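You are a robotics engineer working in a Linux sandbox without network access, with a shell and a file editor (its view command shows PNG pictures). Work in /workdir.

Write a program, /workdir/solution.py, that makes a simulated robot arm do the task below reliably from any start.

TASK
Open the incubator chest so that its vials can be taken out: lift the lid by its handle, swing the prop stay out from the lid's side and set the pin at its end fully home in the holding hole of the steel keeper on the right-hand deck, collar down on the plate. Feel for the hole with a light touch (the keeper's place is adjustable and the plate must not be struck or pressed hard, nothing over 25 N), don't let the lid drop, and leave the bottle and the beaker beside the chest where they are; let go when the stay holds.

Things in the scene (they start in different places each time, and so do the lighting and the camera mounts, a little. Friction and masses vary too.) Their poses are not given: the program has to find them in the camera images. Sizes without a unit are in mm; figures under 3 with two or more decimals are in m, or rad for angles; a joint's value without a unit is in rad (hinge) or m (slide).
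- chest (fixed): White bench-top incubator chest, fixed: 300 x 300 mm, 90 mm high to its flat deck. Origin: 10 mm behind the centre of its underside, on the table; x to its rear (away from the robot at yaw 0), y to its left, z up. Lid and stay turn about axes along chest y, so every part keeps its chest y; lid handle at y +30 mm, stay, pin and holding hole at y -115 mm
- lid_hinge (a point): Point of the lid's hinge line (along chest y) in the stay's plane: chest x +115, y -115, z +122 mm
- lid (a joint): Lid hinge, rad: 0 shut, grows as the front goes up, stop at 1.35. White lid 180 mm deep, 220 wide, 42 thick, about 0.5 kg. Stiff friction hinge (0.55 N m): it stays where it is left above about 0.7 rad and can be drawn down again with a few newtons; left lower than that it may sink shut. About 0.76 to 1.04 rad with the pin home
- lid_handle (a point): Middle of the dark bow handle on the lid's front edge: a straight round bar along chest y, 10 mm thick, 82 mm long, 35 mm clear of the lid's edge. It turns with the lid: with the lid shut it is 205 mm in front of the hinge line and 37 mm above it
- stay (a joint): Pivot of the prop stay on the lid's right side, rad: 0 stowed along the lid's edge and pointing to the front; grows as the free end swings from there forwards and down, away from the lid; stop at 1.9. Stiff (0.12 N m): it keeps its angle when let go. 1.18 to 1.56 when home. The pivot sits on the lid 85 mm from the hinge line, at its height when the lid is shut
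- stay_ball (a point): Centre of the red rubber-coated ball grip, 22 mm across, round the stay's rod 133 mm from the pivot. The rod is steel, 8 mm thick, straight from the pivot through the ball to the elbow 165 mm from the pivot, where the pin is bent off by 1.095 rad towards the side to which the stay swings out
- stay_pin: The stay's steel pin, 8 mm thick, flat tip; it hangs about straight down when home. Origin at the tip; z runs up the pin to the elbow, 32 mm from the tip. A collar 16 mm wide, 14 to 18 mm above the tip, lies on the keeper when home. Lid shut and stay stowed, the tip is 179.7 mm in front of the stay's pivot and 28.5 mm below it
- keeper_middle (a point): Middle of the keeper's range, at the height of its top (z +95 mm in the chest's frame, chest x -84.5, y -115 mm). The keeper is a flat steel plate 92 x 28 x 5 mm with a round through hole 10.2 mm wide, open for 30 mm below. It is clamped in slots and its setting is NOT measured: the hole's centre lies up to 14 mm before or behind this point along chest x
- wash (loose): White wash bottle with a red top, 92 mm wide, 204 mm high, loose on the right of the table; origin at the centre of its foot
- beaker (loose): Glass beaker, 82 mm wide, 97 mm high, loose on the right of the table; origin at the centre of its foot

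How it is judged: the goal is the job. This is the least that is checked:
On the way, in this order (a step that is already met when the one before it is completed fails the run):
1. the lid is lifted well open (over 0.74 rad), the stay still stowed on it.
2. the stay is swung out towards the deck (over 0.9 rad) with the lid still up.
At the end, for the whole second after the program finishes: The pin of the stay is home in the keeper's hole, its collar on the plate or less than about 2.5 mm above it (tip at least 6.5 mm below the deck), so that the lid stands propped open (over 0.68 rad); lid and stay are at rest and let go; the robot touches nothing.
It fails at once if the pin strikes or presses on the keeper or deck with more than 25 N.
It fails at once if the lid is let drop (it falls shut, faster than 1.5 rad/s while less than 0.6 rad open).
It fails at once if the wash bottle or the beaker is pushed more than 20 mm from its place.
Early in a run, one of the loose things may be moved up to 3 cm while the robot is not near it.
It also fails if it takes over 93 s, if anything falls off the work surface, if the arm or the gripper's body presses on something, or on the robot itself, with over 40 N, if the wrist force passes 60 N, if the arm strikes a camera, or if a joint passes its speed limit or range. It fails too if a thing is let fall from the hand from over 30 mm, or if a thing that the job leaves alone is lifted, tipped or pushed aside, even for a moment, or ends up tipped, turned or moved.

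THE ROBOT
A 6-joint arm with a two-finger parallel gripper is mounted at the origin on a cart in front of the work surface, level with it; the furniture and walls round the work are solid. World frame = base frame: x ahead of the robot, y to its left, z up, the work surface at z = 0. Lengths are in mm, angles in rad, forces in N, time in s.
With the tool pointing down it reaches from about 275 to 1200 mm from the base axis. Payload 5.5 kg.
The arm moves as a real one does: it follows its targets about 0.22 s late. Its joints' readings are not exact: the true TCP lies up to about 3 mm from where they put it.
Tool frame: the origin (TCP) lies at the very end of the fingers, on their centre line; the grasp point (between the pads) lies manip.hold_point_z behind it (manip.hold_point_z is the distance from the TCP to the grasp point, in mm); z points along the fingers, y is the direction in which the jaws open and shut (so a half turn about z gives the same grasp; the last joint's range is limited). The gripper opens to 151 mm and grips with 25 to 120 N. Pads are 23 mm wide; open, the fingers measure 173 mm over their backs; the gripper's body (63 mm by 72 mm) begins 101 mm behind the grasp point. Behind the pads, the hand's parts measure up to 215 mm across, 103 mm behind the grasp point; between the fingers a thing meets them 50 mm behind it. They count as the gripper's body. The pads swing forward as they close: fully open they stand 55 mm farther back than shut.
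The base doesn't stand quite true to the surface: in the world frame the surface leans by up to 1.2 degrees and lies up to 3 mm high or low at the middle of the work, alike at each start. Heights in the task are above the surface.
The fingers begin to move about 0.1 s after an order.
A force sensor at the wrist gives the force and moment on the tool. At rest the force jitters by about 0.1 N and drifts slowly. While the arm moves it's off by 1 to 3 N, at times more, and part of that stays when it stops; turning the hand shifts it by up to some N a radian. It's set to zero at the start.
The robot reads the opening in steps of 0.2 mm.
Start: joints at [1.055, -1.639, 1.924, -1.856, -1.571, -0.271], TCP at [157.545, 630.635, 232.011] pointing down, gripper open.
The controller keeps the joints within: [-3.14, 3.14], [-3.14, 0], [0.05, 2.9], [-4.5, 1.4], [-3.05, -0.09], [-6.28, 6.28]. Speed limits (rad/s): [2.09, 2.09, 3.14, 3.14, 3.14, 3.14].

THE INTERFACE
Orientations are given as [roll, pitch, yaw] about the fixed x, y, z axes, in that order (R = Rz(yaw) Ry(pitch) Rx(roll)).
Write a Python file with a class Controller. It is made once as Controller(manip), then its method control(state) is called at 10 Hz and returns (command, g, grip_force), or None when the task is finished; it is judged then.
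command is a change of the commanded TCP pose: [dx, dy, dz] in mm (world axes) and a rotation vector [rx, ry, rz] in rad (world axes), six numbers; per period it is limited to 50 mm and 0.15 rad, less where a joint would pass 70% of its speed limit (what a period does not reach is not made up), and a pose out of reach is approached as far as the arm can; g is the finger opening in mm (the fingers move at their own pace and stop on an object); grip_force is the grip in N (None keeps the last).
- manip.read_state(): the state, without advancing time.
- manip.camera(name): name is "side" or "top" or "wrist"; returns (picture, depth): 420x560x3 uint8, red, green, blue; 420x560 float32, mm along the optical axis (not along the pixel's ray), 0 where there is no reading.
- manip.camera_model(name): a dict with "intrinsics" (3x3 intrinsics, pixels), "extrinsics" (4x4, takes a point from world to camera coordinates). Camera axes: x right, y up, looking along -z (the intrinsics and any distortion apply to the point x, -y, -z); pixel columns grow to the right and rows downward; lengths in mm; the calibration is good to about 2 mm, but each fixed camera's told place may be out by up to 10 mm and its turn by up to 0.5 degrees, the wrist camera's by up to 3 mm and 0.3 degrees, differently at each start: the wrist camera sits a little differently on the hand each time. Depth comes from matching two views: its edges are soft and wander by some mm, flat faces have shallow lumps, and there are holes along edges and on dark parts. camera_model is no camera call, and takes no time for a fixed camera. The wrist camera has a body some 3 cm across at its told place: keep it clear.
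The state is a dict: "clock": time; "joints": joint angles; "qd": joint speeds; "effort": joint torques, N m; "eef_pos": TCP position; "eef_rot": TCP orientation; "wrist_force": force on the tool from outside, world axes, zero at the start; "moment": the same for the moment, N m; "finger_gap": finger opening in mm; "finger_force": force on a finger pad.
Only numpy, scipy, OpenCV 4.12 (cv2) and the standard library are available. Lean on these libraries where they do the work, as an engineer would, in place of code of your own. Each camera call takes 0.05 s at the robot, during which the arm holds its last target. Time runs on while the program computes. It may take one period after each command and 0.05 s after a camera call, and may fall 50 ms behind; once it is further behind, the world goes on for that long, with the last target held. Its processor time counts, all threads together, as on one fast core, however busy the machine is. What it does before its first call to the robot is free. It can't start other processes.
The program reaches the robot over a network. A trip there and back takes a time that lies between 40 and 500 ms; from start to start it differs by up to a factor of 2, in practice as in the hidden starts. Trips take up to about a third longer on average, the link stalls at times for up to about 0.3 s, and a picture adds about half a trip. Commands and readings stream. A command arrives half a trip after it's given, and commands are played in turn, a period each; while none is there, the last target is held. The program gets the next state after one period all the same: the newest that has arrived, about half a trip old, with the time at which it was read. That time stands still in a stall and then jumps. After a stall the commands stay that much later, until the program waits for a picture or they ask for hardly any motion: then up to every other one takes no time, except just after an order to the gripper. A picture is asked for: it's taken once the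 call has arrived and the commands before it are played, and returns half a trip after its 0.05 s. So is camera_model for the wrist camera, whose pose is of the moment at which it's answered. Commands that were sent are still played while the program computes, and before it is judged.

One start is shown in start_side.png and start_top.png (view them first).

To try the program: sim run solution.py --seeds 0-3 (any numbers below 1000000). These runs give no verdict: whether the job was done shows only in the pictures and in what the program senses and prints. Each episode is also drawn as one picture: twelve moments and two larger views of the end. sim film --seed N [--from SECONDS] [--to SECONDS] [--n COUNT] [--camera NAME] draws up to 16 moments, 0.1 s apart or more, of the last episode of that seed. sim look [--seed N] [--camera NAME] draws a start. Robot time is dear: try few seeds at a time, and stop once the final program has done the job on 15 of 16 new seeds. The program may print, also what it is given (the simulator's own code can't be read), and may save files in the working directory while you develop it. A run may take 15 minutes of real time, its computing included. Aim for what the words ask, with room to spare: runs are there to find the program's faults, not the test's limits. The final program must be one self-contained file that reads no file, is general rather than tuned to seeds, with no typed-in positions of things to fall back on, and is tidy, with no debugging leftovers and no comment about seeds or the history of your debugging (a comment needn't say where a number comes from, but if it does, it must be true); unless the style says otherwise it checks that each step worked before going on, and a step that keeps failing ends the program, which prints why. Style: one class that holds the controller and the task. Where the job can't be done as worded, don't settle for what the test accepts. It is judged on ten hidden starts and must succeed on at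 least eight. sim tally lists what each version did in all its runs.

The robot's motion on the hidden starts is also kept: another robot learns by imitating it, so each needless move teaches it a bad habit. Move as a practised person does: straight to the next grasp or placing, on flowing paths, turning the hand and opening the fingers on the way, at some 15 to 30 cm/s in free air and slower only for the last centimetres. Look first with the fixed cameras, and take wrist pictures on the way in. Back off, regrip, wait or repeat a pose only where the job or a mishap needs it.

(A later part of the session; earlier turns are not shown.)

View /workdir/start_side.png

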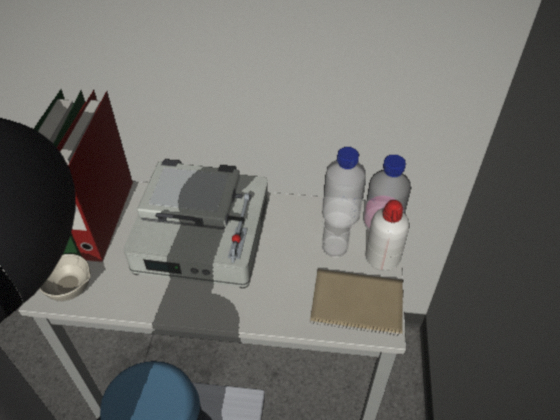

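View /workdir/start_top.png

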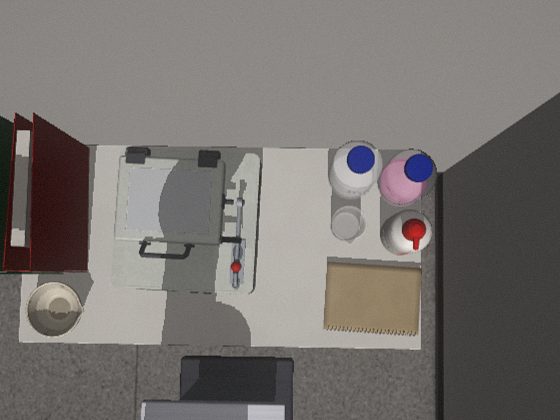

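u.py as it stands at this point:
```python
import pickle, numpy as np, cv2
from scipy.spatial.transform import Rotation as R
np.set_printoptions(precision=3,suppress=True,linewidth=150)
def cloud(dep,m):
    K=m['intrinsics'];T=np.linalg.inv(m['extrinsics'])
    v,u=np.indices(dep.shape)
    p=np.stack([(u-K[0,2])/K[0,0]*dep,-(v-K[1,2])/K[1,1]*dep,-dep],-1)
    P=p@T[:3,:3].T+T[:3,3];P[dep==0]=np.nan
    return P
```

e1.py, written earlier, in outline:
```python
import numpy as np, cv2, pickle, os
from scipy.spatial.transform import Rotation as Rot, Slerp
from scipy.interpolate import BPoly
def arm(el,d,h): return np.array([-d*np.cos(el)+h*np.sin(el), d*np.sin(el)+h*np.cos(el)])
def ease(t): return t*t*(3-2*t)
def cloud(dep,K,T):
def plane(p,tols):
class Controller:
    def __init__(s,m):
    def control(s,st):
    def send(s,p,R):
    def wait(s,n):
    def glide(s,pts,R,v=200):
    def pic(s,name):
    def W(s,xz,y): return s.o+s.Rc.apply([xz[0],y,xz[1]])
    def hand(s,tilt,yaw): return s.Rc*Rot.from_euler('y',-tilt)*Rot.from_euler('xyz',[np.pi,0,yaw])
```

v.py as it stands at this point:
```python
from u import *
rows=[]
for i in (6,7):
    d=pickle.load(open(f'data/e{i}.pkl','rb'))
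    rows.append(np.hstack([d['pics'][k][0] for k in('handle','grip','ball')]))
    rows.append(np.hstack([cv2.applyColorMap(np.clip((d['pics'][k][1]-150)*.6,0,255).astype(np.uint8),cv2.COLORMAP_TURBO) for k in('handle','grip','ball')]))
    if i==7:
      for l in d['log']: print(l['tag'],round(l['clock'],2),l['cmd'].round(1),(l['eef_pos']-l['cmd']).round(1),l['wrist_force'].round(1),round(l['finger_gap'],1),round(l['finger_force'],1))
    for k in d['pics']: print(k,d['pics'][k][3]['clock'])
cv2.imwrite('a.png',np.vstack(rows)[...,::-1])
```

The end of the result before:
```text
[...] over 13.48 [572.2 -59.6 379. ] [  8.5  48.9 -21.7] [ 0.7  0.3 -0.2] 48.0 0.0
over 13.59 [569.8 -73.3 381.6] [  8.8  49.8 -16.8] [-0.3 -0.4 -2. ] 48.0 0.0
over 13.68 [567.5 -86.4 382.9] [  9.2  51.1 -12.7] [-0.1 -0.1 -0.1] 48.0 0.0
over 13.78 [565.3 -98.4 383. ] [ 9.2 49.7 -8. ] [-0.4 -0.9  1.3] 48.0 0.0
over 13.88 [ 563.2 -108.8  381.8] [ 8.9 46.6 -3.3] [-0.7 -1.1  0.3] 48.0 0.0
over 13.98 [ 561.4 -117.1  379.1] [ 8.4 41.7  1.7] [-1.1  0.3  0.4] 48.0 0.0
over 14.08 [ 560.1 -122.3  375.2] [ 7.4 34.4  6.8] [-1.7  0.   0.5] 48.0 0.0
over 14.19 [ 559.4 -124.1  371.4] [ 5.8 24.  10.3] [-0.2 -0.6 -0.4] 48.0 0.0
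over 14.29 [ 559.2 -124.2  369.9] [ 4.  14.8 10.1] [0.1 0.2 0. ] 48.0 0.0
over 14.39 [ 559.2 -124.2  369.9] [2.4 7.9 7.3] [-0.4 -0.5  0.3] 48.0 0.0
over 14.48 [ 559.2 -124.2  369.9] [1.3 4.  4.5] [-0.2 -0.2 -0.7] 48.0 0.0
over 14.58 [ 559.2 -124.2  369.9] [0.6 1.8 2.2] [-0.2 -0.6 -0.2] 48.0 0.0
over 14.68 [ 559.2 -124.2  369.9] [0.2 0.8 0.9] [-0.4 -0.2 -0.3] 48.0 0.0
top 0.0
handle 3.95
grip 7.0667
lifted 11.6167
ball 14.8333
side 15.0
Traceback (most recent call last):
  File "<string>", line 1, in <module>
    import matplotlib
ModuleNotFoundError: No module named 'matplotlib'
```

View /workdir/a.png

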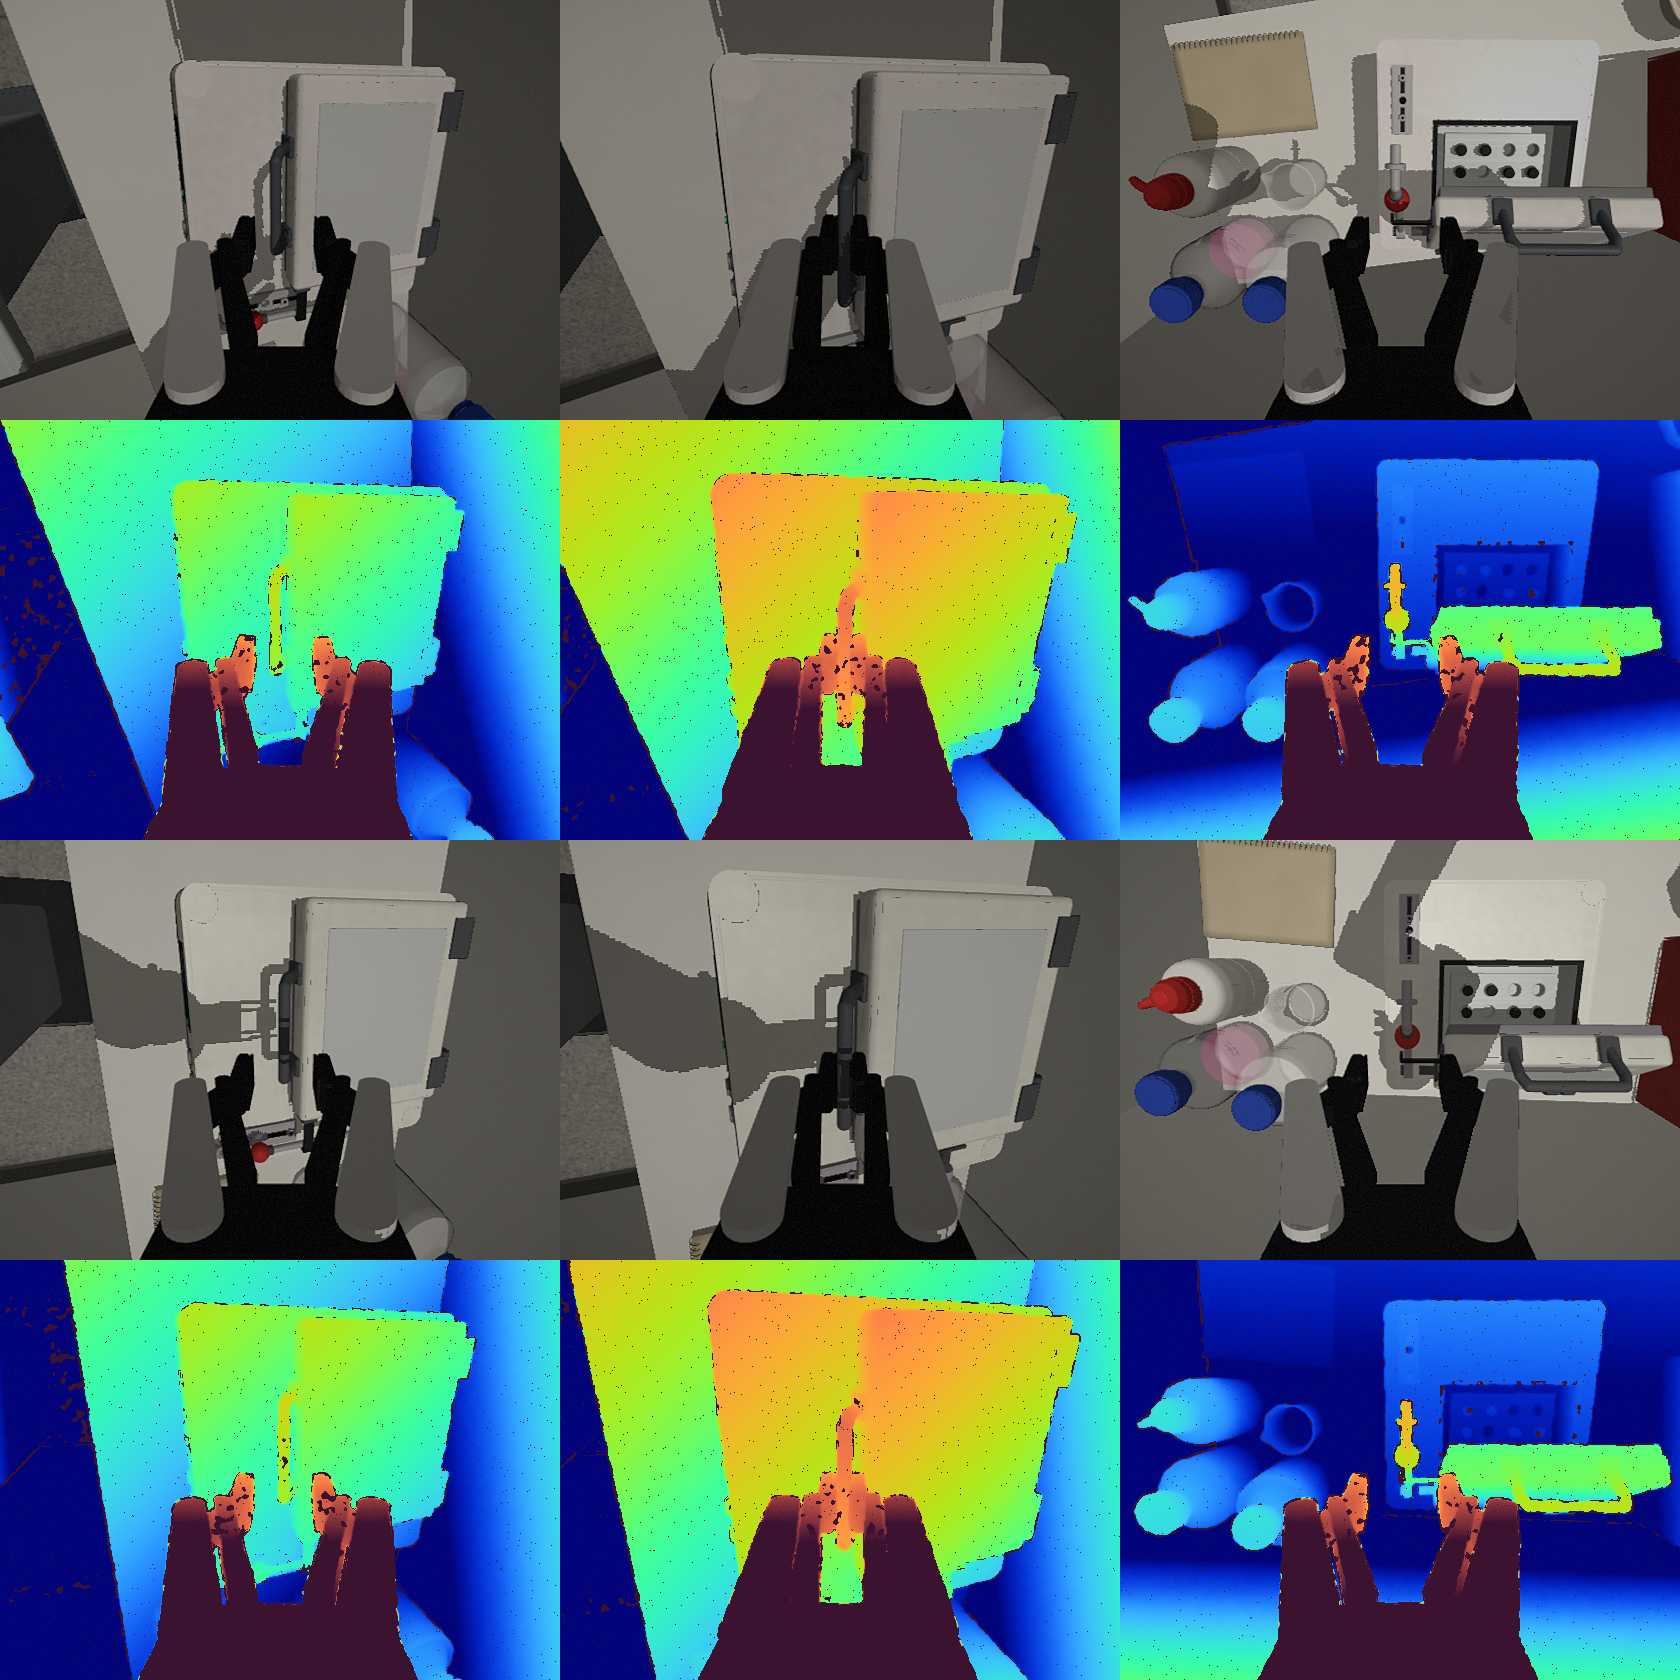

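```bash
cd /workdir; cat > v.py <<'E'
from u import *
from e1 import plane
rows=[];r2=[]
for i in (6,7):
    d=pickle.load(open(f'data/e{i}.pkl','rb'))
    Rc,o=d['R'],d['o']
    row=[]
    for k in ('handle','grip','lifted','ball'):
        im,dep,m,st=d['pics'][k]
        C=Rc.inv().apply(cloud(dep,m).reshape(-1,3)-o).reshape(420,560,3)
        kk=(abs(C[...,2]-90)<9)&(C[...,0]>-150)&(C[...,0]<-85)&(C[...,1]>-95)&(C[...,1]<135)
        c=plane(C[kk],[5,3,2,2]);res=C[kk][:,2]-C[kk][:,:2]@c[:2]-c[2]
        print(i,k,'deck',c,'z at(-110,30)',c@[-110,30,1],np.percentile(res,[5,25,75,95]))
        if k=='handle':
            kk=(abs(C[...,2]-135)<12)&(C[...,0]>-30)&(C[...,0]<90)&(C[...,1]>-60)&(C[...,1]<120)
            c2=plane(C[kk],[5,3,2,2]);print('lid',c2,c2@[30,30,1])
            kk=(abs(C[...,2])<12)&(C[...,0]>-230)&(C[...,0]<120)&(C[...,1]>-160)&(C[...,1]<220)
            c2=plane(C[kk],[5,3,2,2]);print('table',c2,c2@[-110,30,1])
        if k in('handle','ball'):
            h=C[...,2]-C[...,:2]@c[:2]-c[2]
            r2.append(cv2.applyColorMap(np.clip(np.nan_to_num(h)*20+128,0,255).astype(np.uint8),cv2.COLORMAP_TURBO))
    im,dep,m,st=d['pics']['ball']
    row+= [cv2.resize(im[40:230,245:325],None,fx=5,fy=5,interpolation=2)]
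    im,dep,m,st=d['pics']['handle']
    row+= [cv2.resize(im[100:290,235:335],None,fx=5,fy=5,interpolation=2)]
    rows+=row
cv2.imwrite('a.png',np.hstack(rows)[...,::-1])
cv2.imwrite('b.png',np.vstack([np.hstack(r2[:2]),np.hstack(r2[2:])]))
E
python3 v.py
```

View /workdir/a.png

View /workdir/b.png

```text
6 handle deck [-0.003  0.012 89.337] z at(-110,30) 90.01337500119266 [-1.28  -0.527  0.538  1.35 ]
lid [ -0.001   0.008 134.813] 135.01846078813438
table [ 0.     0.012 -0.415] -0.07514584241693373
6 grip deck [-0.004  0.013 89.214] z at(-110,30) 90.02465525227863 [-1.161 -0.475  0.485  1.215]
6 lifted deck [-0.001  0.007 89.226] z at(-110,30) 89.50644934497012 [-1.363 -0.566  0.576  1.372]
6 ball deck [-0.004  0.009 89.469] z at(-110,30) 90.21888942496162 [-1.566 -0.648  0.664  1.576]
7 handle deck [-0.001  0.017 89.552] z at(-110,30) 90.1935171439679 [-1.241 -0.523  0.531  1.329]
lid [  0.      0.019 134.667] 135.23520020709537
table [ 0.001  0.018 -0.209] 0.23857163545544463
7 grip deck [-0.001  0.018 89.44 ] z at(-110,30) 90.08351492055934 [-1.14  -0.48   0.487  1.216]
7 lifted deck [ 0.     0.013 90.111] z at(-110,30) 90.47340241499963 [-1.385 -0.574  0.587  1.48 ]
7 ball deck [-0.     0.012 89.425] z at(-110,30) 89.81444426971211 [-1.576 -0.626  0.658  1.603]
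```

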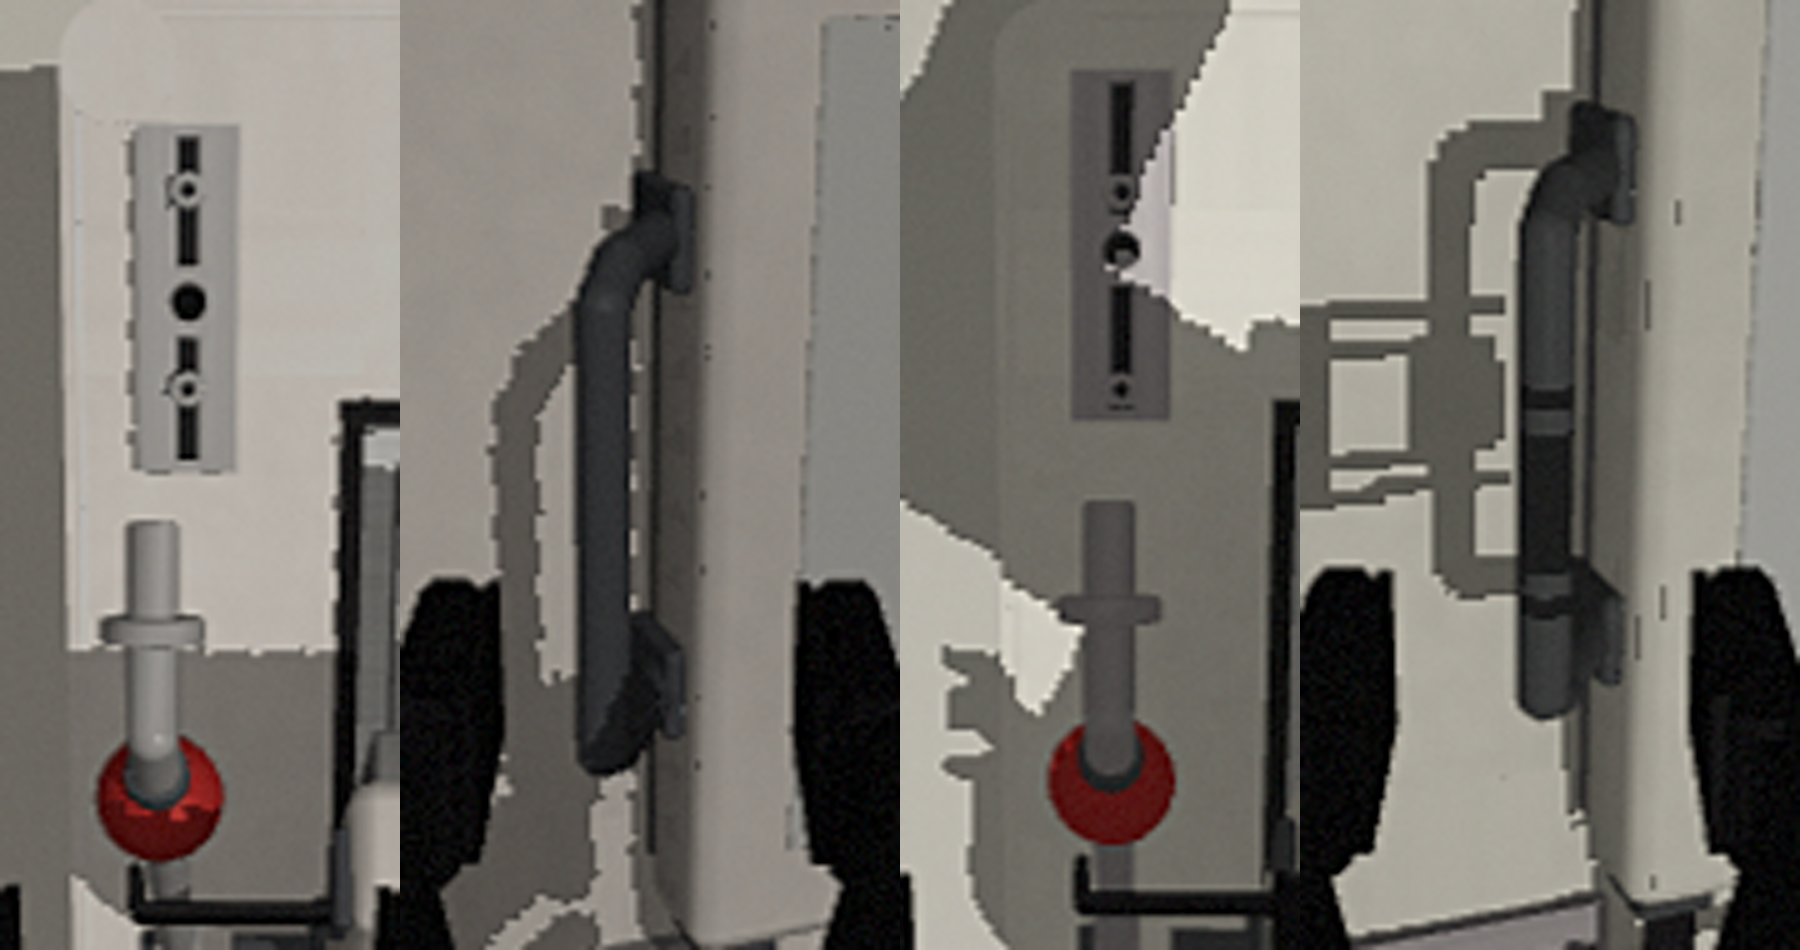

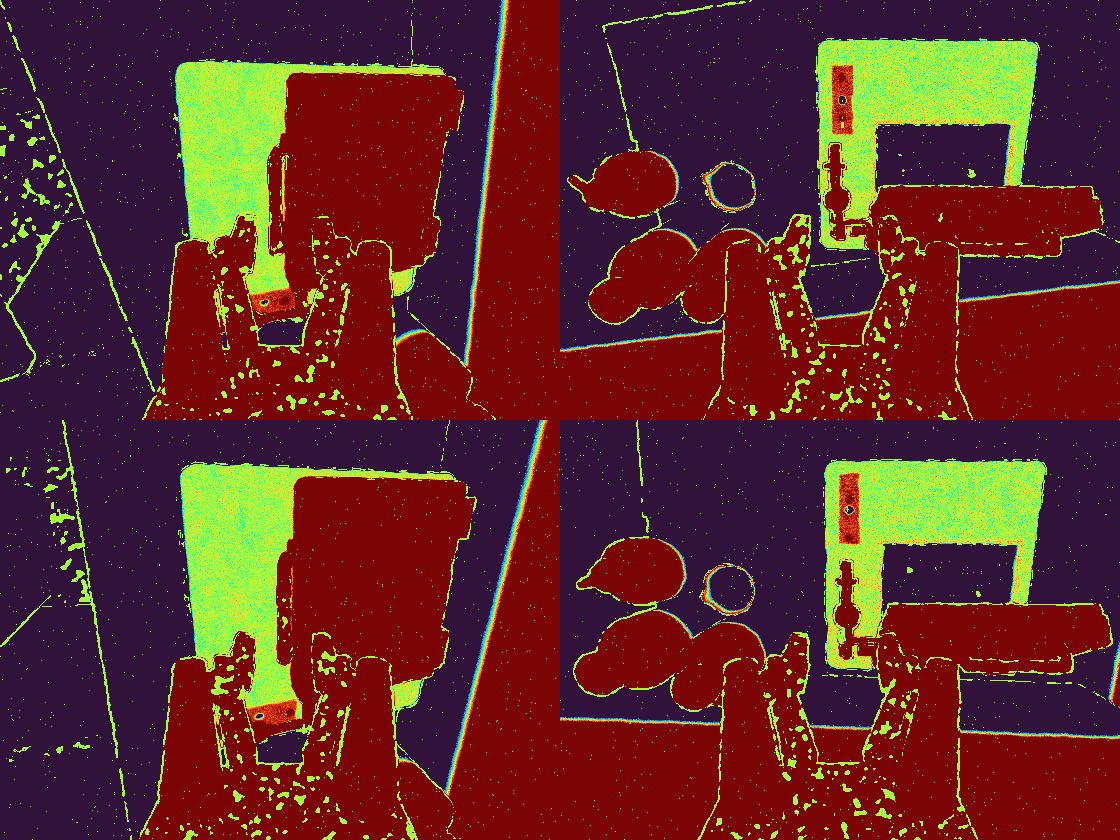

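```bash
cd /workdir; cat > v.py <<'E'
from u import *
from e1 import plane
from scipy.ndimage import map_coordinates
ims=[]
for i in range(6):
    d=pickle.load(open(f'data/p{i}.pkl','rb'));im,dep,m=d['wrist']
    ims.append(cv2.resize(im[235:300,95:150],None,fx=5,fy=5,interpolation=0))
    g=im.max(2).astype(float)
    print(i,[int(np.argmax(g[235:300,u]<35))+235 for u in (125,130,430,435)], np.median(dep[352:380,260:300][dep[352:380,260:300]>0]), np.median(dep[350:370,120:150]),np.median(dep[350:370,400:430]))
for i in (6,7):
    d=pickle.load(open(f'data/e{i}.pkl','rb'))
    for k in ('handle','ball','grip'):
        im,dep,m,st=d['pics'][k];g=im.mean(2)
        print(i,k,st['finger_gap'])
        if k=='handle':
          for r in (218,225,235,245,255,300,335): print(r,g[r,248:260].astype(int),g[r,308:320].astype(int))
        ims.append(cv2.resize((255*(im[200:360,220:350]/255.)**.5).astype(np.uint8),None,fx=3,fy=3,interpolation=2))
cv2.imwrite('a.png',np.hstack(ims[:6])[...,::-1]);cv2.imwrite('b.png',np.vstack([np.hstack(ims[6:9]),np.hstack(ims[9:])])[...,::-1])
E
python3 v.py
```

View /workdir/a.png

View /workdir/b.png

```text
0 [249, 249, 251, 248] 101.83191 98.17141 98.07974
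1 [252, 252, 254, 252] 104.862206 101.88098 101.7449
2 [251, 253, 235, 235] 103.0847 100.38887 99.985596
3 [252, 252, 253, 251] 103.73484 100.65196 100.530365
4 [243, 243, 246, 244] 99.20602 96.892975 96.44933
5 [246, 246, 245, 245] 101.38837 98.59682 97.950005
6 handle 39.936
218 [ 5  0  6 14  3  0  0 77 86 83 83 84] [135 136 135 138 142 127  62   0   0  18  12   0]
225 [10  6  0  8  4  0  1 79 89 84 80 80] [136 137 137 140 146 108  38   0   7   9  10   1]
235 [ 0 13  0  6  6  3  0 34 80 86 81 79] [136 136 137 137 149  93   5   1   6   0   4   2]
245 [14 13  2  0  3  1  0 12 76 85 82 81] [137 137 138 141 130  68   0   0  12   2   8   9]
255 [ 14   6   5   0   1   0 102 148 109  77  80  80] [140 140 139 139 142 139  79   0   0   4   9   8]
300 [28 59 62 61 61 62 64 64 64 65 63 62] [120  83 139 157 115  88  98  59   3   2   0   1]
335 [  6  10   3   7   9   4   9   0   0  30 130 143] [ 8  4  9 10 12  0 10  2  1  2  7  8]
6 ball 48.0
6 grip 7.680000000000001
7 handle 39.936
218 [  3   7   1   2   0  79 163 172 167 166 166 164] [149 168 167 171 155  83   0   5   6   7  13   0]
225 [  8  10  13   0   0  29 164 175 166 166 165 164] [166 167 166 175 135  50   0   9  10  14   9   1]
235 [  3   5   5   4   2   0 132 166 168 165 166 167] [166 165 167 178 118  17   0   3  12   3  14   1]
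245 [  5   6   5   6   5   0 122 166 170 167 166 166] [164 163 167 177 116  12   3   4   3   9  23  20]
255 [  9  14   4   0 117 166 168 164 163 163 165 164] [163 165 166 165 172 151  79   1   0  18  16  20]
300 [22 44 59 50 58 59 62 60 53 53 56 57] [21 21 24 20 15 63 40  1 11  8 15  7]
335 [  9   9   2   5   8   4   7   1  15  85 117 151] [ 3 12  9  5 11  8 11  5  9 12  4  4]
7 ball 48.0
7 grip 7.4879999999999995
```

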